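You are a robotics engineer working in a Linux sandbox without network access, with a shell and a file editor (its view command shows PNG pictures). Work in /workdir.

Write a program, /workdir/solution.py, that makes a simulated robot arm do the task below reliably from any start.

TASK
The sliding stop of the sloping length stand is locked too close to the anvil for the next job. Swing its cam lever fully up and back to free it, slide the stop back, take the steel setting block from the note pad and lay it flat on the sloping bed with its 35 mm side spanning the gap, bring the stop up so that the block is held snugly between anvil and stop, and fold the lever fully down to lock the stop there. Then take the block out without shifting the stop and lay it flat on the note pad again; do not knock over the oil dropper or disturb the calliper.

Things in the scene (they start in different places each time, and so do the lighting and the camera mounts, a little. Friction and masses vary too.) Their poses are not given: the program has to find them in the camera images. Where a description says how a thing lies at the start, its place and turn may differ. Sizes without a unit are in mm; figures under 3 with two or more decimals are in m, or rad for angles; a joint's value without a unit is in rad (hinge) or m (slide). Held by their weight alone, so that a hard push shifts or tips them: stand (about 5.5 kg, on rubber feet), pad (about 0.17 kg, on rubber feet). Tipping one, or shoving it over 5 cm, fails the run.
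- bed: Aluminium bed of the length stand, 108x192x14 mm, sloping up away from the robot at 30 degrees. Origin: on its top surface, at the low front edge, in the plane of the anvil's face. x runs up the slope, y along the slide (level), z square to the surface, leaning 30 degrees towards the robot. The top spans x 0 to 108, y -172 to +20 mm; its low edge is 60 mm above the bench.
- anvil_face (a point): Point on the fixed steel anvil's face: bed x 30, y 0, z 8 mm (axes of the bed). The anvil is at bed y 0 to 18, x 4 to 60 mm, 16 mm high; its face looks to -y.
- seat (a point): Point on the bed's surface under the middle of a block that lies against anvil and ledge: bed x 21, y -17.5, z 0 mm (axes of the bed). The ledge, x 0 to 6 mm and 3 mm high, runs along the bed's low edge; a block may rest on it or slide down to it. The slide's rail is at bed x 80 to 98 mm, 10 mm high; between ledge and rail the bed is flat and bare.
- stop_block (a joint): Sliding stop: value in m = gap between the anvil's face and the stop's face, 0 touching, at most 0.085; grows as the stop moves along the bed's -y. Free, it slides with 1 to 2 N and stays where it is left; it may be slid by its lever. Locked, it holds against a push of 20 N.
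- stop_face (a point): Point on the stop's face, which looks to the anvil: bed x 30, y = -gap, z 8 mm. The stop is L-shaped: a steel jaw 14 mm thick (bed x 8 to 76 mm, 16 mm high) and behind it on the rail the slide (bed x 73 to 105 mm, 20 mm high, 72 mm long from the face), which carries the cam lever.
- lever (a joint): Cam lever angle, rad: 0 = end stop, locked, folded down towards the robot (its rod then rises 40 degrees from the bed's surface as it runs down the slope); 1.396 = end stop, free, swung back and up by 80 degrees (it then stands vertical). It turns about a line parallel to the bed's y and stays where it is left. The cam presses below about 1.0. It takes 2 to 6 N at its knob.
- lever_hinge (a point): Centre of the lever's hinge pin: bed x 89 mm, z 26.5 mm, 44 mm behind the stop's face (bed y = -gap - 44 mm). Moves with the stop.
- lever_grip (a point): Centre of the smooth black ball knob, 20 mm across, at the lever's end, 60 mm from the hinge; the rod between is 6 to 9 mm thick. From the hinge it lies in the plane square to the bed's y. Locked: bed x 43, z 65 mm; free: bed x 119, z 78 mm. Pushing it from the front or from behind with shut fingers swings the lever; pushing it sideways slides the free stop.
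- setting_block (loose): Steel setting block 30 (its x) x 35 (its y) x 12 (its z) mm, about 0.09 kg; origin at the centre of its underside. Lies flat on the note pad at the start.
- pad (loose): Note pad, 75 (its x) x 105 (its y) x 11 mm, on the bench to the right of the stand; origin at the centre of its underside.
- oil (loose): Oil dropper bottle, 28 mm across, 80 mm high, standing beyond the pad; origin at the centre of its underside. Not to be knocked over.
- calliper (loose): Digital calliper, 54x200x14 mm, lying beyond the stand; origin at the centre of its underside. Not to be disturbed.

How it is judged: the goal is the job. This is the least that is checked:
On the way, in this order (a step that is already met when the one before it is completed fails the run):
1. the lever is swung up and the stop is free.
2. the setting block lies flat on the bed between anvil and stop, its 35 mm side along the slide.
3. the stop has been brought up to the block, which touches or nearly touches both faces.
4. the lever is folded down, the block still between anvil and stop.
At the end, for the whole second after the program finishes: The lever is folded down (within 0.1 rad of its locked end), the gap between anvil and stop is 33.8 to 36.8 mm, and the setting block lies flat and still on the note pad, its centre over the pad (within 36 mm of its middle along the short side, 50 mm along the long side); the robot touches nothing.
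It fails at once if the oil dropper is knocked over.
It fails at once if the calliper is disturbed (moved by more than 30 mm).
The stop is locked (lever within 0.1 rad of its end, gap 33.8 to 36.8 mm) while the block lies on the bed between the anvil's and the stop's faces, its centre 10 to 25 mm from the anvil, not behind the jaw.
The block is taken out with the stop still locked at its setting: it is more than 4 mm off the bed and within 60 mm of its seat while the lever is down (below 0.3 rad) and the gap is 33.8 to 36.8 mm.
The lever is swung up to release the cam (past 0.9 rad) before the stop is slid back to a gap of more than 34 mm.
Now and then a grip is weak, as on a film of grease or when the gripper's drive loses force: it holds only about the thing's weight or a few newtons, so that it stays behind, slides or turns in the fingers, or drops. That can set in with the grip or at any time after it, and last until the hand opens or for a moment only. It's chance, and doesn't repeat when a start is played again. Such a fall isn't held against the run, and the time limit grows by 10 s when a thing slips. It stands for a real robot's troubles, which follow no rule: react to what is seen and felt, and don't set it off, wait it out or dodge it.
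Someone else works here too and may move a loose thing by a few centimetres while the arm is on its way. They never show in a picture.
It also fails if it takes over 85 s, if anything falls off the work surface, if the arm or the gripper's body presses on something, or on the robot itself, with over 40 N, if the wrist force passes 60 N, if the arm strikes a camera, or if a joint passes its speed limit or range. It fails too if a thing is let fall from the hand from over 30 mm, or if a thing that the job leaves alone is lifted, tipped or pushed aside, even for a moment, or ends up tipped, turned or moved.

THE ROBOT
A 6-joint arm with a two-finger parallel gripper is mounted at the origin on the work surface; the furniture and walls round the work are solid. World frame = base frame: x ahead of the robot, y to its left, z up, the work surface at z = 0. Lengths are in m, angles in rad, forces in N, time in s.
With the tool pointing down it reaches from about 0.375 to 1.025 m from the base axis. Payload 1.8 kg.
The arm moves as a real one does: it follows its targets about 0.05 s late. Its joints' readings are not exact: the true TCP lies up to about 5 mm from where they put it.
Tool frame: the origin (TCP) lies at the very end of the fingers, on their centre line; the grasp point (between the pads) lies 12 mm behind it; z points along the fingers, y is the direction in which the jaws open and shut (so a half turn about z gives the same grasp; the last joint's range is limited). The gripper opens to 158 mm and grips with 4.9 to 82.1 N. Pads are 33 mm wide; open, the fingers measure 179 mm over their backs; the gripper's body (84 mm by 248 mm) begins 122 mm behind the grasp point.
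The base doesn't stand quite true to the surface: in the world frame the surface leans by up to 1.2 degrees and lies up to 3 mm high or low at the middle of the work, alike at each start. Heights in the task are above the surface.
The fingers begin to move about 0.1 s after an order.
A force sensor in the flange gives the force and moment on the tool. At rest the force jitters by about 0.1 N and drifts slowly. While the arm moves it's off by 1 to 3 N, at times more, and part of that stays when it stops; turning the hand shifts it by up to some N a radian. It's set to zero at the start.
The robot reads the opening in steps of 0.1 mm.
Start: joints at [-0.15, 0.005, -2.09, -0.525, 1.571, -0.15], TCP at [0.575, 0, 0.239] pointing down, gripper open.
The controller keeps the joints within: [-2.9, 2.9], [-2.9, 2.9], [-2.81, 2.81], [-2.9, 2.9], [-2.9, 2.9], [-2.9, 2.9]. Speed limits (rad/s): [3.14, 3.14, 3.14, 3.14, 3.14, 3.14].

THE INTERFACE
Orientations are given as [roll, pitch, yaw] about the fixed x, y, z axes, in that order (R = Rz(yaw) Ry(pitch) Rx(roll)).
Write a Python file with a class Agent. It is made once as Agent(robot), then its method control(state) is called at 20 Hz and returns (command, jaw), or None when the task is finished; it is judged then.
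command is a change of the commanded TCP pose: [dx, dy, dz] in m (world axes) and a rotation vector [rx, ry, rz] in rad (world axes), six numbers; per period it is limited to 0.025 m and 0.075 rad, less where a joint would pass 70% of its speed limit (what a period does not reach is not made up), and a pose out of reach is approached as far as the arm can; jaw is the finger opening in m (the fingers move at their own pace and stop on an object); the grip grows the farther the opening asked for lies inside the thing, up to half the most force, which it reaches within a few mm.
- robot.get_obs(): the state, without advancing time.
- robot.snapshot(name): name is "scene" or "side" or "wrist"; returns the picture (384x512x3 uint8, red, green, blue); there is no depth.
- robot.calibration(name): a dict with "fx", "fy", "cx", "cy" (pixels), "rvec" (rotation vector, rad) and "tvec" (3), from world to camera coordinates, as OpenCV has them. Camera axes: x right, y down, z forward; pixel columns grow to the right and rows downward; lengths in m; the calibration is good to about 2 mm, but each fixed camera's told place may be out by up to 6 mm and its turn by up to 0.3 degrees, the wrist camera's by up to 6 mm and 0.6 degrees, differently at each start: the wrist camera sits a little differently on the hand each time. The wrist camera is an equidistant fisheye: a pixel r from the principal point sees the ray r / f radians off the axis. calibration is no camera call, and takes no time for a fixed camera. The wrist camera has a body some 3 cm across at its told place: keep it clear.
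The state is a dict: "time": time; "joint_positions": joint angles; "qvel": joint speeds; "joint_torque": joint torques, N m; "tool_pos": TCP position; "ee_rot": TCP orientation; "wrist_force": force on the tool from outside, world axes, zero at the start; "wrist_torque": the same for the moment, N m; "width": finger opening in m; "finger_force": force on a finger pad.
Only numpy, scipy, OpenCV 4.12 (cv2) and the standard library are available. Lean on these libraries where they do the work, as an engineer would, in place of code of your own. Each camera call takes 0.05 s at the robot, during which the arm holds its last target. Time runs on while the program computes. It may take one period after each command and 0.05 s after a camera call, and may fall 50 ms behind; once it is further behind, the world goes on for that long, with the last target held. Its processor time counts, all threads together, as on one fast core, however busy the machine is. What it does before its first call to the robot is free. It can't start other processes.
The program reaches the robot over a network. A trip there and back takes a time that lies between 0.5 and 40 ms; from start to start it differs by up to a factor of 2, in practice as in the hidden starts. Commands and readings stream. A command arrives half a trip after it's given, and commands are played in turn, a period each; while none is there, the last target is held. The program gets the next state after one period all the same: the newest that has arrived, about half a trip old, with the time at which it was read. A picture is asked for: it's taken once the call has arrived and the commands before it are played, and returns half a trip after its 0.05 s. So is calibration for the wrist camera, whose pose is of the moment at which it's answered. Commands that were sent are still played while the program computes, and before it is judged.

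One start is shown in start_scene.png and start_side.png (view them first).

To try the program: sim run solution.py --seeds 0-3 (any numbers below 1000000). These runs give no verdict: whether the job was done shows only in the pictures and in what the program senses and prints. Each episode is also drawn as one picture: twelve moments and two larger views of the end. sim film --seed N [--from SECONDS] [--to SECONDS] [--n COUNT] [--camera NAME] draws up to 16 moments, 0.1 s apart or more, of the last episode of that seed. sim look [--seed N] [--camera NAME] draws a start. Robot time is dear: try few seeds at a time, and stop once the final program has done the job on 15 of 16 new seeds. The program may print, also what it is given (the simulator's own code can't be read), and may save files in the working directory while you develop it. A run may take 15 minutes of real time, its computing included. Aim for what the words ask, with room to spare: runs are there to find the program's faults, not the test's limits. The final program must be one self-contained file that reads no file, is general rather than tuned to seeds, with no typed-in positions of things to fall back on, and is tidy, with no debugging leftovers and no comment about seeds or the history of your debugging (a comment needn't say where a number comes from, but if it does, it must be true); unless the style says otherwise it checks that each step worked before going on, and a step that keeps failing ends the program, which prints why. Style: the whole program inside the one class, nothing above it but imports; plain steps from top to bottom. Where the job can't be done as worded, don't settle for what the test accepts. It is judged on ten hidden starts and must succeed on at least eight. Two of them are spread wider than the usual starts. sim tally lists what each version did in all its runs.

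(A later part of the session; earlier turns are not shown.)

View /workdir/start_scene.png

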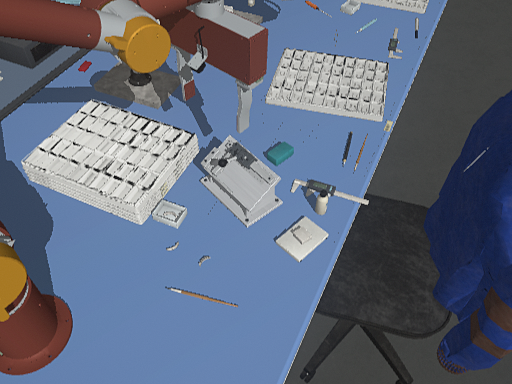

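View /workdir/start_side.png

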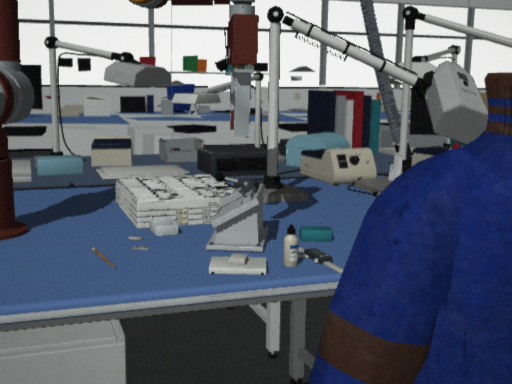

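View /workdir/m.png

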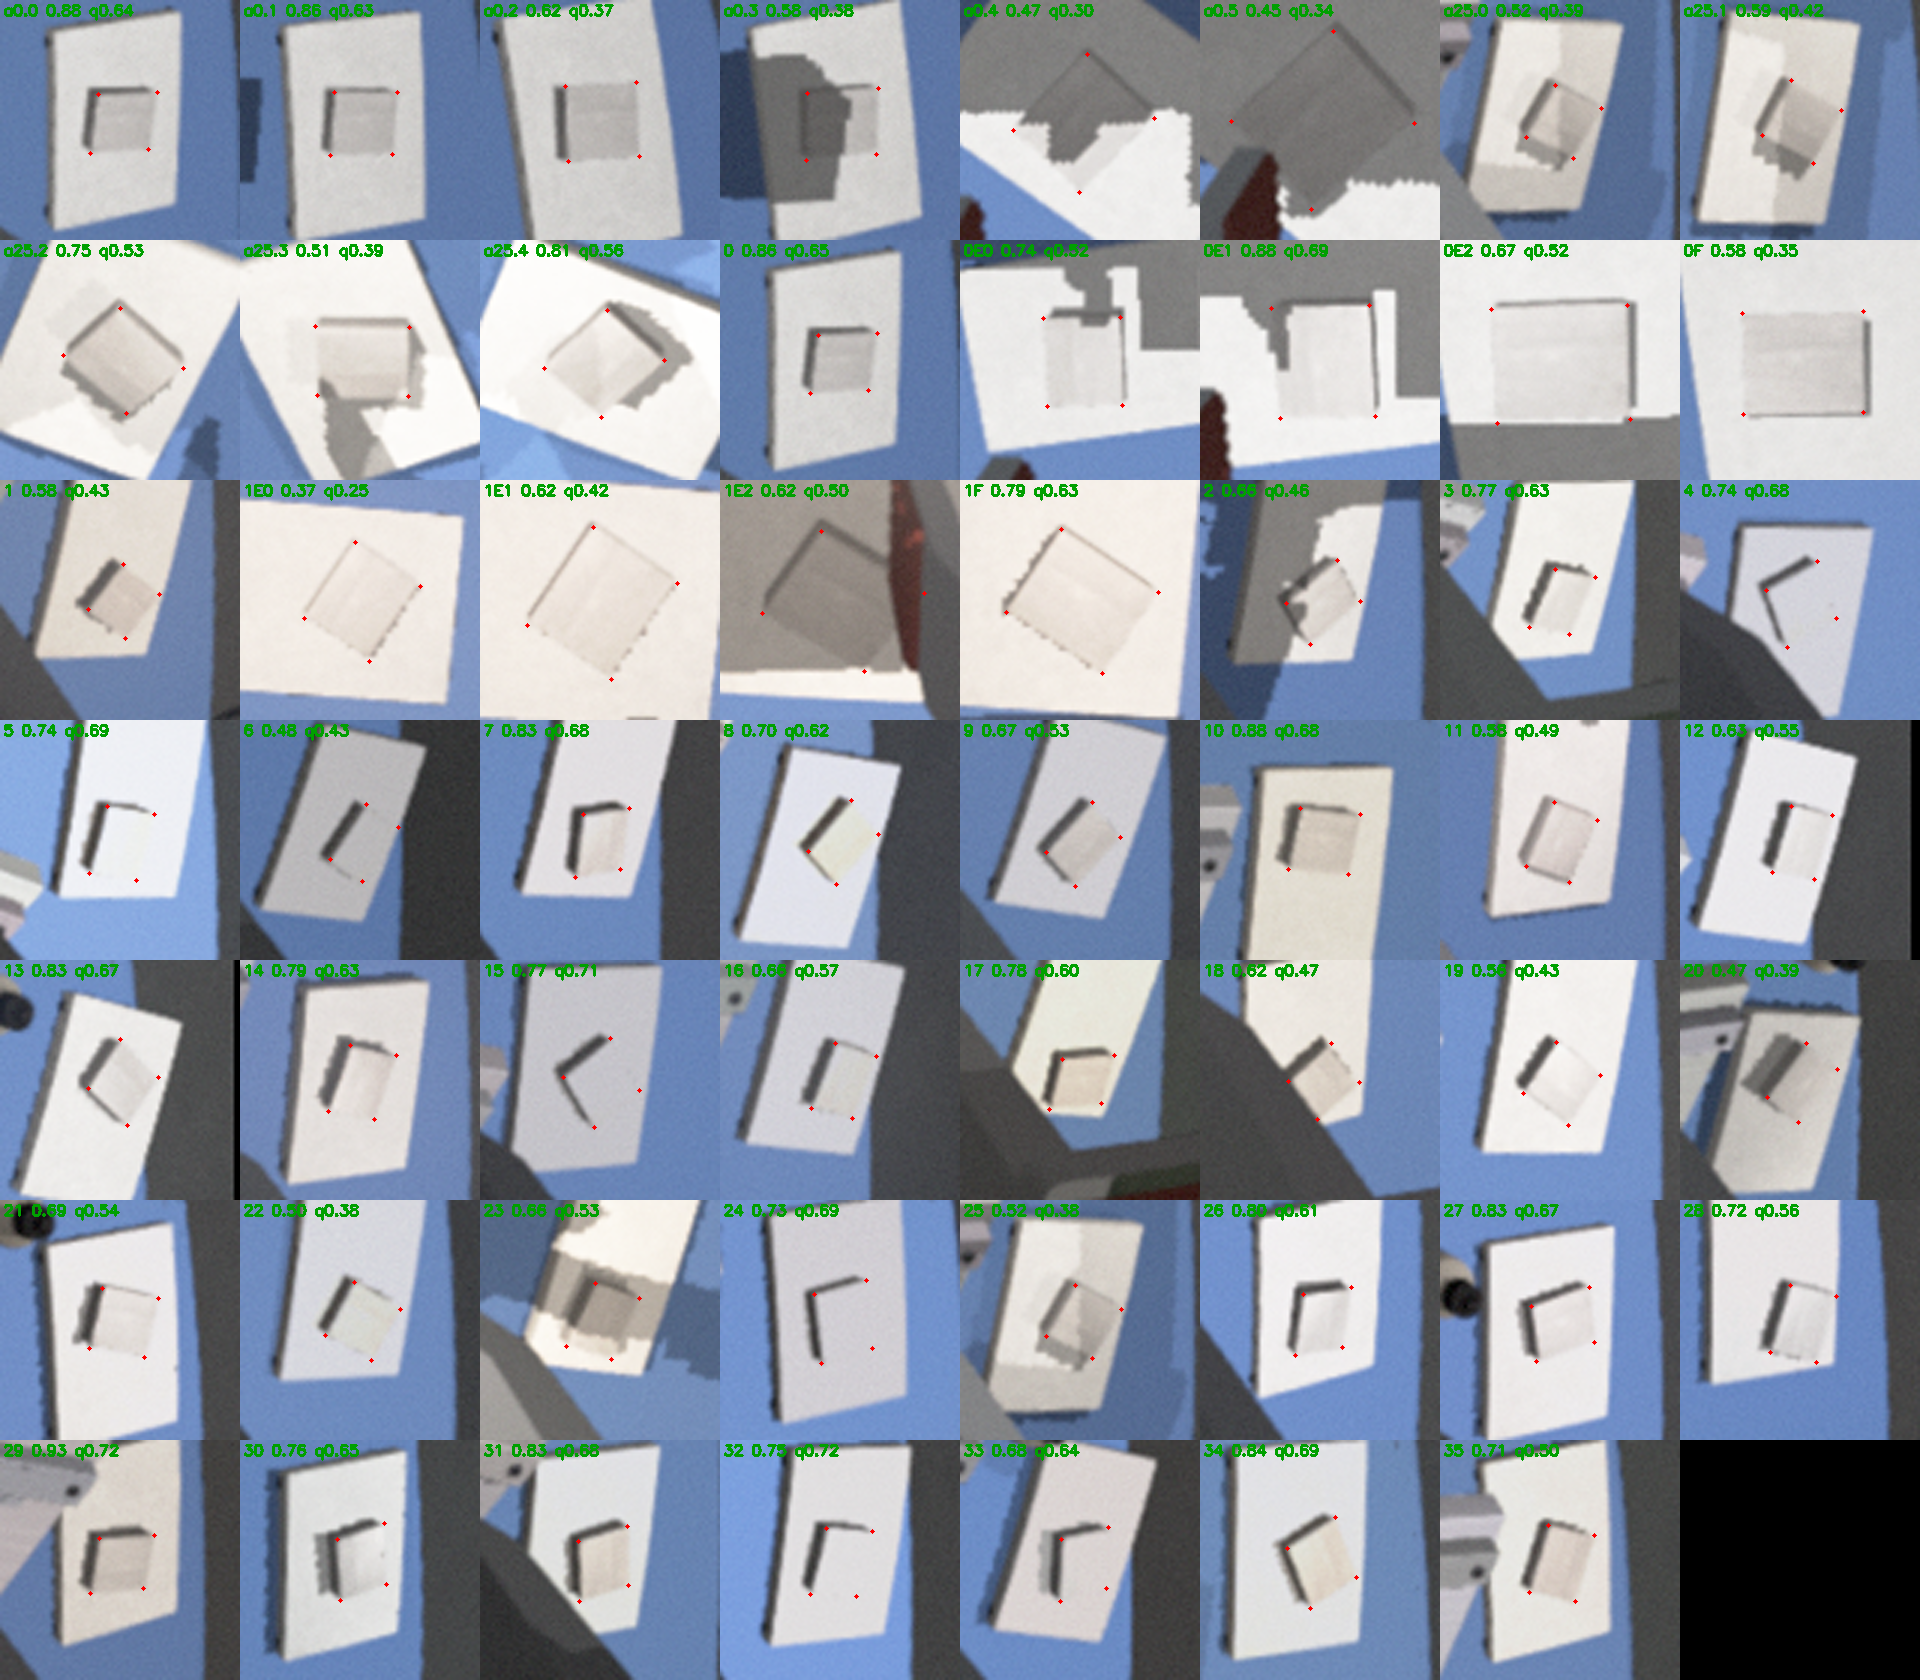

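```bash
cd /workdir; cat > main.txt <<'E'
from types import SimpleNamespace

import cv2
import numpy as np
from numpy.linalg import inv, norm
from scipy.ndimage import map_coordinates
from scipy.optimize import least_squares
from scipy.spatial.transform import Rotation


class Agent:
    """Sets the stop of the length stand to the setting block; run() lists the steps.

    Lengths are in mm, angles in rad, forces in N. Poses are 4x4 matrices. A step is a generator that
    yields one command per period and raises RuntimeError if it finds that it has not worked.
    """

    SLOPE = np.radians(30)
    FREE = 1.396  # lever angle at its upper end stop
    OPEN_GAP = 53.0  # gap that leaves room to lay the block in
    PAD = np.array([75.0, 105.0, 11.0])
    BLOCK = np.array([30.0, 35.0, 12.0])
    TIP_HEIGHT = 4.2  # fingertips above the block's underside, so that they clear the ledge
    LEAN = np.radians(35)  # sideways lean of the hand when it reaches into the closed gap
    # Dark screw heads on the anvil, the rail and the base plate, in the bed's axes.
    SCREWS = np.array([[46, 9, 16.8], [18, 9, 16.8], [89, -10, 10.8], [89, -160, 10.8],
                       [-22.5, 11, -40.4], [-22.5, -161, -40.4], [61.7, 11, -90], [61.7, -161, -90]])

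    def __init__(self, robot):
        cv2.setNumThreads(1)
        self.robot = robot
        told = robot.calibration("wrist")
        self.read(robot.get_obs())
        self.focal, self.centre = np.array([told["fx"], told["fy"]]), np.array([told["cx"], told["cy"]])
        self.mount = inv(self.pose(1000 * np.ravel(told["tvec"]), np.ravel(told["rvec"])) @ self.hand)
        self.target, self.jaw = self.downward((575, 0, 239), 0), self.width  # the arm's start pose
        self.bed = self.pad = self.gap = self.angle = None  # as last seen
        self.block = None  # the block's pose when it was last seen or held
        self.grip = None  # the hand's pose on the block while it is held
        self.steps = self.run()

    def control(self, state):
        self.read(state)
        return next(self.steps, None)

    def read(self, state):
        self.hand = self.pose(1000 * np.asarray(state["tool_pos"]),
                              Rotation.from_euler("xyz", state["ee_rot"]).as_rotvec())
        self.force = np.array(state["wrist_force"])
        self.width = 1000 * state["width"]

    # ---------------------------------------------------------------- the job

    def run(self):
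        for step in (self.survey, self.open_stop, self.load_block, self.set_stop, self.return_block):
            for _ in range(5):
                try:
                    yield from step()
                    break
                except RuntimeError as trouble:
                    print(f"{step.__name__}: {trouble}.")
            else:
                print(f"Giving up: {step.__name__} keeps failing for the reasons above.")
                return
        print("Done: the stop is locked at the block's length and the block is back on the pad.")

    def survey(self):
        """Draw back for a clear view, calibrate the wrist camera and find the stand and the pad."""
        yield from self.move(self.pose((-60, -30, 0)) @ self.target)
        view = self.look()
        self.calibrate_camera(view)
        self.find_stand(view)
        self.see_lever(view)
        if not self.see_pad(view, self.foot() @ self.pose((40, -310, self.PAD[2])), 161):
            raise RuntimeError("no pad is to be seen to the right of the stand")
        self.block = self.pad

    def open_stop(self):
        """Swing the lever fully up and slide the stop back."""
        rest = yield from self.hold_knob()
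        if (yield from self.swing_lever(self.FREE, rest)):
            yield from self.slide_stop(self.OPEN_GAP, 30, rest)
        yield from self.leave_knob()
        self.inspect_stand()
        if self.angle < self.FREE - 0.1:
            raise RuntimeError("the lever is not fully up")
        if self.gap < self.OPEN_GAP - 4:
            raise RuntimeError("the stop has not slid back")

    def load_block(self):
        """Take the block and lay it on the bed, against the ledge, in the middle of the gap."""
        if (yield from self.find_block()) != "bed":
            seat = self.pose((24, -self.gap / 2, 0))
            leans = [lean for lean in np.linspace(0, self.LEAN, 8)
                     if self.joints(self.over(seat) @ self.grip_pose(lean))[2] > -2.77]
            yield from self.pick_up(min(leans, default=self.LEAN))
            grip = self.grip
            yield from self.move(*self.detour(self.target, grip)[::-1], self.over(seat) @ grip, settle=True)
            self.refine_stand(self.look())
            yield from self.move(self.bed @ seat @ self.pose((0, 0, 9)) @ grip, speed=30)
            if not (yield from self.touch(-self.bed[:3, 2], 15, back=0.6)):
                raise RuntimeError("the bed is not where it was seen")
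            yield from self.touch(-self.bed[:3, 0], 5, back=0.5)
            yield from self.open_fingers(44)
            yield from self.move(self.over(seat) @ grip, speed=60)
            if (yield from self.find_block()) != "bed":
                raise RuntimeError("the block has not stayed on the bed")
        if abs(self.block[:3, 1] @ self.bed[:3, 1]) < 0.85:
            raise RuntimeError("the block's long side does not lie along the slide")

    def set_stop(self):
        """Bring the stop up to the block and, still pressing it there, fold the lever fully down."""
        rest = yield from self.hold_knob()
        snug = folded = False
        if self.angle > 1.15 or (yield from self.swing_lever(self.FREE, rest)):
            snug = ((yield from self.slide_stop(min(self.gap, 39), 20, rest))
                    or (yield from self.slide_stop(28, 6, rest)))
        if snug:
            folded = yield from self.swing_lever(0, rest)
        yield from self.leave_knob()
        yield from self.view_bed()
        if not snug:
            raise RuntimeError("the stop was not felt to meet the block")
        if not folded or self.angle > 0.15:
            raise RuntimeError("the lever is not fully down")
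        if abs(self.gap - self.BLOCK[1]) > 1.2:
            raise RuntimeError(f"the stop is locked at {self.gap:.1f} mm")

    def return_block(self):
        """Lift the block out of the gap and lay it on the middle of the pad."""
        place = yield from self.find_block()
        if place == "bed":
            yield from self.take_out()
        elif place == "bench" or not self.well_on_pad():
            yield from self.pick_up(0)
        else:
            return
        ways = []
        for turn in np.arange(0, 2 * np.pi, np.pi / 8):
            above = self.pad @ self.pose((0, 0, 25), (0, 0, turn)) @ self.grip
            detour = self.detour(above, self.grip)
            ways.append([*(detour if place == "bed" else [self.pose((0, 0, 60)) @ self.target, detour[1]]), above])
        yield from self.move(*min(ways, key=self.cost))
        self.see_pad(self.look(), self.pad, 63)
        shift = self.apply(self.pad, (0, 0, 8)) - (self.target @ inv(self.grip))[:3, 3]
        yield from self.move(self.pose(shift * [1, 1, 0]) @ self.target, self.pose(shift) @ self.target, speed=35)
        if not (yield from self.touch(-self.pad[:3, 2], 16, back=0.2)):
            raise RuntimeError("the pad is not where it was seen")
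        yield from self.open_fingers(50)
        yield from self.move(self.pose((0, 0, 20)) @ self.target, speed=80)
        if (yield from self.find_block()) != "pad" or not self.well_on_pad():
            raise RuntimeError("the block does not lie on the pad")

    # ---------------------------------------------------------------- working the lever

    def hold_knob(self):
        """Grip the knob from its sides; return the wrist force from before it was touched."""
        yield from self.travel(self.at_knob(self.gap, self.angle, 45), 50)
        self.inspect_stand()
        self.angle = 0.0 if self.angle < 0.15 else min(self.angle, self.FREE)
        yield from self.move(self.at_knob(self.gap, self.angle), speed=100, settle=True)
        rest = self.force
        if not (yield from self.close_fingers(20)):
            yield from self.leave_knob()
            raise RuntimeError("the knob is not between the fingers")
        return rest

    def swing_lever(self, end, rest):
        """Lead the knob along its arc, yielding across it; tell whether the end stop was felt.

        The knob creeps between the pads as it turns, so the hand goes on until the force rises. At the
        upper end a small rise must do, as a hard push there would tip the stand.
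        """
        sense = 1 if end else -1
        give = (self.target - self.at_knob(self.gap, self.angle))[:3, 3]
        pace, drags = 0.0, [2.0] * 10
        while sense * (end - self.angle) > -0.3 and self.width > 16:
            left = sense * (end - self.angle)
            angle = np.clip(self.angle - 3 * sense * pace, 0, self.FREE)
            along = sense * self.bed[:3, :3] @ (self.knob(0, angle + 0.01) - self.knob(0, angle)) / 0.6
            push = self.force - rest
            drags.append(-push @ along)
            enough = min(np.median(drags[-10:-3]) + 3, 9) if end and left < 0.05 else 16
            if drags[-1] > enough:
                yield self.command(self.pose(-1.5 * along) @ self.target)
                return left < 0.1
            if not end and self.angle > 0.6:
                push = push + 6 * self.bed[:3, 1]
            give = give + self.yielding(push - (push @ along) * along)
            pace = min(pace + 0.005, 0.035, max(0.007, 0.2 * left))
            self.angle += sense * pace
            yield self.command(self.pose(give) @ self.at_knob(self.gap, self.angle))
        return False

    def slide_stop(self, gap, speed, rest):
        """Slide the free stop by its knob towards a gap; tell whether it ran against something."""
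        sense = np.sign(gap - self.gap)
        along = -sense * self.bed[:3, 1]
        while sense * (gap - self.gap) > 0:
            push = self.force - rest
            if -push @ along > 7:
                return True
            self.gap += sense * speed / 20
            shift = along * speed / 20 + self.yielding(push - (push @ along) * along)
            yield self.command(self.pose(shift) @ self.target)
        return False

    def leave_knob(self):
        yield from self.wait(2)
        yield from self.open_fingers(60)
        yield from self.move(self.target @ self.pose((0, 0, -45)))

    def view_bed(self):
        """Look at the stand from where the fingers hide neither the gap nor the lever."""
        yield from self.travel(self.foot() @ self.downward((-30, -20, 200), 0, 0.2), 110)
        return self.inspect_stand()

    def inspect_stand(self):
        view = self.look()
        self.refine_stand(view)
        self.see_lever(view)
        return view

    # ---------------------------------------------------------------- handling the block

    def find_block(self):
        """Look for the block around its last known place; return what it lies on."""
        if self.grip is not None:
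            yield from self.touch(np.array([0, 0, -1]), 120, back=0.2)
            yield from self.open_fingers(44)
        x, y, _ = self.apply(inv(self.foot()), self.block[:3, 3])
        if x > -25 and y > -100:
            view = yield from self.view_bed()
            between = self.bed @ self.pose((37, -self.gap / 2, 0))
            if self.see_block([view], between, (37, self.gap / 2 + 6), (20, max(self.gap / 2 - 14, 2))):
                return "bed"
        spot = self.pad if norm((self.block - self.pad)[:2, 3]) < 70 else self.block
        views = []
        for yaw in (-0.15, -0.85):
            yield from self.travel(self.downward((*spot[:2, 3], 150), yaw) @ self.pose((70, 0, 0)), 158)
            views.append(self.look())
        self.see_pad(views[-1], self.pad, 63)
        if self.see_block(views, self.pad, self.PAD[:2] / 2, self.PAD[:2] / 2 - 4):
            return "pad"
        bench = self.foot() @ self.pose((x, y, 0))
        rim = self.rim(self.pose((0, 0, 9)), 33, 33, 8)
        for score, patch in self.match(views[-1], views[-1].pale, bench, *rim, (130, 130, 0.8), (4, 4, 0.2), 3):
            if score > 0.5 and self.see_block(views, patch, (60, 60), (10, 10)):
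                return "bench"
        raise RuntimeError("the block is not to be seen")

    def well_on_pad(self):
        return all(abs(self.apply(inv(self.pad), self.block[:3, 3])[:2]) < self.PAD[:2] / 2 - 15)

    def pick_up(self, least_lean):
        """Lift the block off a level surface, in whichever way keeps best clear of things."""
        ways = [(self.block @ self.pose(turn=(0, 0, turn)) @ grip, grip)
                for turn in (0, np.pi) for flip in (0, np.pi)
                for grip in (self.grip_pose(least_lean, flip), self.grip_pose(self.LEAN, flip))]
        hand, grip = min(ways, key=lambda way: self.cost([way[0], *self.detour(*way)[::-1]]) + 300 * way[1][2, 2])
        self.jaw = 56
        yield from self.move(self.pose((0, 0, 90)) @ hand, self.pose((0, 0, 16)) @ hand, settle=True)
        self.check_block_unmoved()
        yield from self.move(hand, speed=30)
        yield from self.grasp_block(grip, self.block[:3, 2])
        yield from self.move(self.pose((0, 0, 20)) @ self.target, speed=60)

    def check_block_unmoved(self):
        view = self.look()
        here = self.fit_block(view, self.block, (99, 99), self.block, (5, 5), np.radians(np.arange(-6, 7, 2)))[0]
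        if here < 0.4 and norm((self.block - self.pad)[:3, 3]) < 70:
            self.see_pad(view, self.pad, 63)
            half = self.PAD[:2] / 2
            if self.fit_block(view, self.pad, half, self.pad, half - 4, np.arange(0, np.pi, 0.09))[0] > here + 0.15:
                raise RuntimeError("the block has been moved")

    def take_out(self):
        """Reach into the closed gap with the corners of the pads and lift the block clear of it."""
        grip = self.grip_pose(self.LEAN)
        up_slope = self.apply(inv(self.bed), self.block[:3, 3])[0]
        seat = self.pose((max(up_slope, 21) + 0.5, -self.BLOCK[1] / 2, 0))
        self.jaw = 50
        yield from self.move(self.foot() @ self.pose((-10, -10, 170)) @ grip, self.over(seat) @ grip, settle=True)
        self.refine_stand(self.look())
        yield from self.move(self.bed @ seat @ self.pose((2, 0, 14)) @ grip, self.bed @ seat @ grip, speed=25)
        rest = self.force
        yield from self.grasp_block(grip, self.bed[:3, 2])
        across = self.bed[:3, 1]
        for rise in np.minimum(0.2 * np.arange(1, 23), 1):
            shift = rise * self.bed[:3, :3] @ [0.3, 0, 1] + self.yielding(((self.force - rest) @ across) * across)
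            yield self.command(self.pose(shift) @ self.target)

    def grasp_block(self, grip, upward):
        """Feel for the surface beside the block, rise to the gripping height and close on its short side."""
        start = self.target
        if not (yield from self.touch(-upward, 12, back=self.TIP_HEIGHT)):
            raise RuntimeError("there is no surface under the fingers")
        if not (yield from self.close_fingers(self.BLOCK[0])):
            width = self.width
            yield from self.open_fingers(56)
            yield from self.move(self.pose(20 * upward) @ start, speed=60)
            raise RuntimeError(f"the fingers closed to {width:.1f} mm, not on the block's short side")
        self.grip = grip

    def over(self, seat):
        """The block's pose just clear of anvil and stop, above a seat in the bed's axes."""
        return self.bed @ seat @ self.pose((6, 0, 20))

    def detour(self, hand, grip):
        """Hand poses that take the block round the front of the stand, from the gap towards a hand pose."""
        block = inv(self.foot()) @ hand @ inv(grip)
        block[[0, 2], 3] = min(block[0, 3], -40), 90
        return [self.foot() @ self.pose((-65, -20, 110)) @ grip, self.foot() @ block @ grip]

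    # ---------------------------------------------------------------- moving

    def command(self, goal):
        """The command that takes the target to a goal. Notices if the block has left the fingers."""
        if self.grip is not None:
            self.block = self.hand @ inv(self.grip)
            if self.width < self.BLOCK[0] - 5:
                self.grip = None
                raise RuntimeError("the block has slipped from the fingers")
        shift, turn = self.difference(self.target, goal)
        self.target = goal
        return np.r_[shift / 1000, turn], self.jaw / 1000

    def wait(self, periods):
        for _ in range(periods):
            yield self.command(self.target)

    def travel(self, goal, opening):
        """Take the empty hand to a goal, over the top of the stand if the way passes near it."""
        start, end = inv(self.foot()) @ self.target, inv(self.foot()) @ goal
        if norm(start - end) < 3:
            return
        if start[2, 3] < 130:
            # Get clear first, and straighten up so that the arm does not fold too far.
            tilt = max(np.arctan2(start[0, 2], -start[2, 2]), 0)
            start[:3, :3], start[2, 3] = self.pose(turn=(0, tilt, 0))[:3, :3] @ start[:3, :3], 150
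            yield from self.move(self.pose((0, 0, 10)) @ self.target, self.foot() @ start)
        knob = self.apply(inv(self.foot()) @ self.bed, self.knob(self.gap, self.angle))
        line = np.linspace(start[:3, 3], end[:3, 3], 20)
        near = norm((line - knob)[:, :2], axis=1) < opening / 2 + 45
        clear = knob[2] + 30
        if near[-1]:
            end[2, 3] = max(end[2, 3], clear - 2)
        way = [end]
        if any(near & (line[:, 2] < clear - 5)):
            way = [self.pose((0, 0, max(clear + 12 - pose[2, 3], 0))) @ pose for pose in (start, end)] + way
        self.jaw = opening
        yield from self.move(*self.foot() @ np.array(way))

    def move(self, *goals, speed=300, settle=False):
        """Move smoothly through the goals; back away and complain if the hand runs into something."""
        poses = np.pad(self.path(goals, speed), ((4, 8), (0, 0), (0, 0)), mode="edge")
        rest, trail = self.force, [self.hand] * 4
        for first in range(len(poses) - 5):
            trail.append(self.hand)
            if norm(self.force - rest) > 7 + speed / 50 + 8 * norm(self.difference(trail[0], self.hand)[1]):
                yield self.command(trail[-2])
                yield self.command(trail[-4])
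                yield from self.wait(6)
                raise RuntimeError("the hand has run into something")
            yield self.command(self.mean_pose(poses[first:first + 6]))
        for _ in range(14 if settle else 0):
            if norm((self.target - self.hand)[:3, 3]) > 0.5:
                yield from self.wait(1)
        shift, turn = self.difference(self.hand, self.target)
        if settle and norm(shift) > 2:
            # Make up for what the controller has cut from the commands at its limits.
            yield np.r_[shift / 1000, turn], self.jaw / 1000
            yield from self.wait(8)

    def touch(self, direction, distance, back):
        """Creep until something is felt, then stand back from it; tell whether anything was felt."""
        yield from self.wait(2)
        pushes = [-self.force @ direction] * 4
        for _ in range(int(distance / 0.4)):
            pushes.append(-self.force @ direction)
            if pushes[-1] - np.median(pushes[-12:]) > 3:
                lag = (self.hand - self.target)[:3, 3] @ direction
                yield self.command(self.pose((lag - back) * direction) @ self.target)
                yield from self.wait(4)
                return True
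            yield self.command(self.pose(0.4 * direction) @ self.target)
        return False

    def close_fingers(self, size):
        """Close on a thing, letting the hand centre itself; tell whether it has the expected size."""
        rest, across = self.force, self.target[:3, 1]
        self.jaw = size + 6
        yield from self.wait(5)
        for opening in np.r_[np.arange(size + 5, size - 3, -1), [size - 10] * 6]:
            self.jaw = opening
            yield self.command(self.pose(self.yielding(((self.force - rest) @ across) * across)) @ self.target)
        return size - 3.5 < self.width < size + 2

    def open_fingers(self, opening):
        self.grip, self.jaw = None, opening
        yield from self.wait(6)

    def path(self, goals, speed):
        """Hand poses, a period apart, through the goals within the limits of speed."""
        poses = [self.target]
        for goal in goals:
            start, shares = poses[-1], np.linspace(0, 1, 9)
            shift, turn = self.difference(start, goal)
            angles = np.unwrap([self.joints(pose) for pose in self.between(start, goal, shares)], axis=0)
            least = max(norm(shift) / speed, norm(turn) / 1.35, 0.01) / 8
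            times = np.r_[0, np.maximum(abs(np.diff(angles, axis=0)).max(axis=1) / 1.8, least).cumsum()]
            moments = np.linspace(0, times[-1], int(times[-1] * 20) + 2)[1:]
            poses += list(self.between(start, goal, np.interp(moments, times, shares)))
        return np.array(poses)

    def cost(self, goals):
        """Periods that a way takes, plus penalties for nearing a joint's limit or an obstacle."""
        poses = self.path(goals, 300)
        angles = np.unwrap([self.joints(pose) for pose in [*poses[::2], poses[-1]]], axis=0)
        excess = (abs(angles) - [2.8, 2.8, 2.78, 2.87, 2.8, 2.75]).clip(0).max(axis=0).sum()
        body = np.mgrid[-55:56:55, -124:125:31, -134:-133].reshape(3, -1).T
        fingers = np.mgrid[-20:21:40, -45:46:90, -110:-19:30].reshape(3, -1).T
        points = np.vstack([self.apply(pose, np.r_[body, fingers]) for pose in inv(self.foot()) @ poses[:3:-2]])
        knob = self.apply(inv(self.foot()) @ self.bed, self.knob(self.gap, self.angle))
        pad = self.apply(inv(self.foot()), self.pad[:3, 3])
        obstacles = (((-10, -172, 0), (50, -100, 90)), ((50, -172, 0), (108, -100, 135)),  # the stand's right half
                     (knob - [10, 10, 100], knob + 10),
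                     (pad + [70, -100, -10], pad + [200, 100, 70]))  # beyond the pad, where the oil stands
        nearness = sum((20 - norm(points - np.clip(points, *box), axis=1)).clip(0).max() for box in obstacles)
        return len(poses) + 5000 * excess + 10 * nearness

    @staticmethod
    def yielding(force):
        """The shift in one period with which the hand gives way to a force."""
        return force / (norm(force) + 1e-9) * np.clip(0.03 * (norm(force) - 1.5), 0, 0.4)

E
cat > geo.txt <<'E'
    def foot(self):
        """The bed's frame without its slope, lowered to the bench."""
        return self.bed @ inv(self.pose((0, 0, 60), (0, -self.SLOPE, 0)))

    def at_knob(self, gap, angle, clear=0.0):
        """The hand's pose with the knob between its pads, or drawn back from there."""
        return self.bed @ self.downward(self.knob(gap, angle), 0, -0.3) @ self.pose((0, 0, 14 - clear))

E
python3 - <<'E'
s=open('solution.py').read()
a=s.index('    # ---------------------------------------------------------------- seeing')
tail=s[s.index('    @staticmethod\n    def difference'):a].rstrip()+'\n'
v=s[a:]
def rep(a,b):
    global v
    assert v.count(a)==1,a
    v=v.replace(a,b)
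rep('''        return SimpleNamespace(image=image, hand=self.hand, width=self.width,
                               light=np.log(image.mean(axis=2) + 10), off_bench=off_bench)''','''        light = np.log(image.mean(axis=2) + 10)
        return SimpleNamespace(image=image, hand=self.hand, width=self.width, light=light,
                               off_bench=off_bench, pale=off_bench * np.clip((light - 3.9) / 0.8, 0, 1))''')
rep('''        return self.refine_stand(view, 5)
''','''        if not self.refine_stand(view):
            raise RuntimeError("the stand is not to be seen")
''')
rep('def refine_stand(self, view, least):','def refine_stand(self, view):')
rep('at least so many agree','enough of them agree')
v=v.replace('near.sum() >= least','near.sum() >= 4')
rep('"""Return the gap and the lever','"""Find the gap and the lever')
rep('0:86:0.5, -0.1:1.55:0.02','0:86:0.25, -0.1:1.55:0.02')
rep('(radius - 1.2)','(radius - 1.1)');rep('(radius + 1.2)','(radius + 0.6)');rep('np.tanh(2 * (outside - inside))','np.tanh(outside - inside)')
rep('return gap[best], angle[best]','self.gap, self.angle = gap[best], angle[best]')
a=v.index('    def see_pad');b=v.index('    def fit_block')
v=v[:a]+'''    def see_pad(self, view, around, reach):
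        """Look for the pad's top within reach of a pose at that height; tell whether it was found."""
        rim = self.rim(np.eye(4), *self.PAD[:2], 5)
        pad = self.match(view, view.pale, around, *rim, (reach, reach, 1.56), (7, 7, 0.12))[0][1]
        rim = self.rim(np.eye(4), *self.PAD[:2], 2.5)
        score, pad = self.match(view, view.pale, pad, *rim, (7, 7, 0.12), (1, 1, 0.02))[0]
        if score > 0.5:
            self.pad = pad
        return score > 0.5

    def see_block(self, views, surface, half_size, reach):
        """Look for the block within reach of a rectangular surface's middle; tell whether all views show it."""
        guesses = [self.fit_block(view, surface, half_size, surface, reach, np.radians(np.arange(0, 180, 5)))[1]
                   for view in views]
        fits = [[self.fit_block(view, surface, half_size, guess, (5, 5), quarter + np.radians(np.arange(-4, 5)))
                 for view in views] for guess in guesses for quarter in (0, np.pi / 2)]
        scores, poses = zip(*max(fits, key=lambda fit: sum(score for score, _ in fit)))
        found = min(scores) > 0.25 and max(scores) > 0.35
        if found:
            self.block = self.mean_pose(poses)
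        return found

'''+v[b:]
rep('''    @staticmethod
    def knob(''',open('geo.txt').read()+'''    @staticmethod
    def knob(''')
rep('''depth * np.tan(lean)) / 2
''','''depth * np.tan(lean)) / 2
        corner -= 1.5 * np.sin(lean)  # brings the gripped patch nearer to the block's centre of mass
''')
open('solution.py','w').write(open('main.txt').read()+v+'\n'+tail)
d=open('dbg_tail.txt').read().replace("s.q=st['joint_positions']","s.q=st['joint_positions'];s.squeeze=st['finger_force']")
d=d.replace("r=yield from f(s,*a,**k);note(s,t,r);return r","r='EXC'\n            try: r=yield from f(s,*a,**k);return r\n            except RuntimeError as e: r='EXC %s'%e;raise\n            finally: note(s,t,r)")
d=d.replace("if n in('swing_lever','slide_stop')","if n in('swing_lever','slide_stop','see_lever') else ' | '+_f(s.pad) if n=='see_pad' else ' | '+_f(s.block)+' '+str(np.array(s.SC[-10:])) if n in('see_block','check_block_unmoved')").replace("_n in('refine_stand',)","_n in('refine_stand','check_block_unmoved')")
d=d.replace("    def save(s):","    def fit_block(s,*a):\n        r=Base.fit_block(s,*a);s.SC.append(r[0]);return r\n    def save(s):").replace("v=Base.look(s);","v=Base.look(s);s.SC=[];")
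open('dbg_tail.txt','w').write(d)
E
./go.sh 0; python3 lg.py 0
```

View /workdir/m.png

```text
seed 0: ran (71.53 s, 3.19 s of it while the program computed)
  peaks (forces smoothed over 0.04 s; joint_speed as a share of its limit): {'wrist_N': 24.99, 'joint_speed': 0.59}
  printed:
    return_block: the block has slipped from the fingers.
    Done: the stop is locked at the block's length and the block is back on the pad.
seed 0 drawn, picture: /workdir/pics/film_6_0.png
1 run
  0.0-  0.7   move -> None
  0.7-  0.7   refine_stand -> True | [494.4  18.8  66.7   1.5 -30.5  -2.4]
  0.7-  0.7   see_lever -> None | gap 19.0 ang -0.10
  0.7-  0.7   see_pad -> True | [ 510.8 -290.7   10.8    0.7    1.2  -81.9]
  0.0-  0.7  survey -> None
  0.7-  1.9     move -> None
  0.7-  1.9    travel -> None
  2.0-  2.0    refine_stand -> True | [494.1  18.2  67.8   4.6 -31.1  -3.7]
  2.0-  2.0    see_lever -> None | gap 16.0 ang -0.10
  2.0-  3.6    move -> None
  3.6-  4.6    close_fingers -> True | w=18.2 sq=41
  0.7-  4.6   hold_knob -> [-0.25  0.06  0.49]
  4.6-  8.4   swing_lever -> True | gap 16.0 ang 1.58
  8.4-  9.7   slide_stop -> False | gap 53.5 ang 1.58
  9.8- 10.1    open_fingers -> None
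 10.1- 10.7    move -> None
  9.7- 10.7   leave_knob -> None
 10.7- 10.7   refine_stand -> False | [494.1  18.2  67.8   4.6 -31.1  -3.7]
 10.7- 10.7   see_lever -> None | gap 51.8 ang 1.38
  0.7- 10.7  open_stop -> None
 10.7- 12.2     move -> None
 10.7- 12.2    travel -> None
 12.3- 13.2     move -> None
 12.3- 13.2    travel -> None
 13.3- 13.3    see_pad -> True | [ 514.5 -295.2   10.7    0.7    1.2  -83. ]
 13.3- 13.3    see_block -> True | [ 518.1 -289.1   10.9    1.3   -0.5    0.5] [0.45 0.85 0.46 0.95 0.33 0.75 0.46 0.95 0.33 0.75]
 10.7- 13.3   find_block -> pad
 13.3- 15.8    move -> None
 15.9- 15.9     see_pad -> True | [ 512.6 -295.7   10.7    0.7    1.2  -81.9]
 15.8- 15.9    check_block_unmoved -> None | [ 518.1 -289.1   10.9    1.3   -0.5    0.5] [0.39 0.38]
 15.9- 17.2    move -> None
 17.2- 18.0     touch -> True
 18.0- 18.9     close_fingers -> True | w=29.6 sq=41
 17.2- 18.9    grasp_block -> None
 18.9- 19.7    move -> None
 13.3- 19.7   pick_up -> None
 19.7- 22.8   move -> None
 22.8- 22.8   refine_stand -> True | [493.7  18.   65.5   1.8 -30.3  -2.6]
 22.8- 23.7   move -> None
 23.7- 25.4   touch -> True | [ 24.1 -25.9  -1.3  -0.   -0.1   0. ]
 25.4- 26.1   touch -> False | [ 20.8 -25.1  -1.2  -0.   -0.1   0.1]
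 26.1- 26.4   open_fingers -> None
 26.4- 27.2   move -> None
 27.2- 28.5      move -> None
 28.5- 30.5      move -> None
 27.2- 30.5     travel -> None
 30.6- 30.6     refine_stand -> True | [493.7  17.3  67.1   2.1 -30.   -2.6]
 30.6- 30.6     see_lever -> None | gap 57.5 ang 1.34
 27.2- 30.6    view_bed -> 
 30.6- 30.6    see_block -> True | [512.   -9.8  77.3   2.1 -30.   -2.6] [0.5  0.47 0.37]
 27.2- 30.6   find_block -> bed
 10.7- 30.6  load_block -> None
 30.6- 31.8     move -> None
 30.6- 31.8    travel -> None
 31.9- 31.9    refine_stand -> True | [494.1  17.9  66.3   0.3 -30.4  -1.8]
 31.9- 31.9    see_lever -> None | gap 60.2 ang 1.36
 31.9- 33.5    move -> None
 33.5- 34.4    close_fingers -> True | w=18.2 sq=41
 30.6- 34.4   hold_knob -> [-0.39  0.1   1.2 ]
 34.4- 35.5   slide_stop -> False | gap 38.2 ang 1.36
 35.5- 36.3   slide_stop -> True | gap 33.8 ang 1.36
 36.3- 40.2   swing_lever -> True | gap 33.8 ang -0.20
 40.3- 40.6    open_fingers -> None
 40.6- 41.2    move -> None
 40.2- 41.2   leave_knob -> None
 41.2- 41.9     move -> None
 41.2- 41.9    travel -> None
 42.0- 42.0    refine_stand -> True | [492.6  19.1  67.2   1.9 -28.7  -2.6]
 42.0- 42.0    see_lever -> None | gap 35.5 ang -0.06
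 41.2- 42.0   view_bed -> 
 30.6- 42.0  set_stop -> None
 42.0- 42.5      move -> None
 42.0- 42.5     travel -> None
 42.5- 42.5     refine_stand -> True | [492.   17.6  66.7   1.8 -28.9  -2.6]
 42.5- 42.5     see_lever -> None | gap 35.8 ang -0.10
 42.0- 42.5    view_bed -> 
 42.5- 42.5    see_block -> True | [510.3  -1.1  76.6   1.8 -28.9  -2.6] [0.5  0.44 0.39]
 42.0- 42.5   find_block -> bed
 42.5- 45.9    move -> None
 45.9- 45.9    refine_stand -> False | [492.   17.6  66.7   1.8 -28.9  -2.6]
 45.9- 47.2    move -> None
 47.2- 48.4     touch -> True
 48.4- 49.3     close_fingers -> True | w=29.5 sq=9
 47.2- 49.3    grasp_block -> None
 42.5- 49.7   take_out -> EXC the block has slipped from the fingers
 42.0- 49.7  return_block -> EXC the block has slipped from the fingers
 49.7- 50.9      move -> None
 50.9- 52.6      move -> None
 49.7- 52.6     travel -> None
 52.7- 52.7     refine_stand -> True | [492.4  18.4  67.6   1.9 -28.4  -2.6]
 52.7- 52.7     see_lever -> None | gap 35.5 ang -0.10
 49.7- 52.7    view_bed -> 
 52.7- 52.7    see_block -> True | [511.2   0.3  77.6   3.  -28.4  -4.9] [0.52 0.47 0.4 ]
 49.7- 52.7   find_block -> bed
 52.7- 56.0    move -> None
 56.0- 56.0    refine_stand -> False | [492.4  18.4  67.6   1.9 -28.4  -2.6]
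 56.0- 57.4    move -> None
 57.4- 58.5     touch -> True
 58.5- 59.5     close_fingers -> True | w=29.5 sq=10
 57.4- 59.5    grasp_block -> None
 52.7- 60.6   take_out -> None
 60.6- 63.1   move -> None
 63.2- 63.2   see_pad -> True | [ 514.4 -294.4   10.7    0.7    1.2  -83. ]
 63.2- 64.2   move -> None
 64.2- 65.5   touch -> True | [  0.2   0.3   1.6  -0.2   0.  136.1]
 65.5- 65.8   open_fingers -> None
 65.8- 66.5   move -> None
 66.5- 67.7     move -> None
 67.7- 68.5     move -> None
 66.5- 68.5    travel -> None
 68.5- 69.5     move -> None
 68.5- 69.5    travel -> None
 69.5- 69.5    see_pad -> True | [ 515.4 -294.3   10.7    0.7    1.2  -83. ]
 69.5- 69.5    see_block -> True | [ 514.9 -293.    10.7    0.4   -1.4   53.5] [0.76 0.75 0.79 0.78 0.59 0.55 0.78 0.82 0.59 0.68]
 66.5- 69.5   find_block -> pad
 49.7- 69.5  return_block -> None
[-0.77 -0.34 -2.76 -2.43  0.89 -0.47] [ 0.19  0.94 -1.96 -0.51  1.78  1.84]
```

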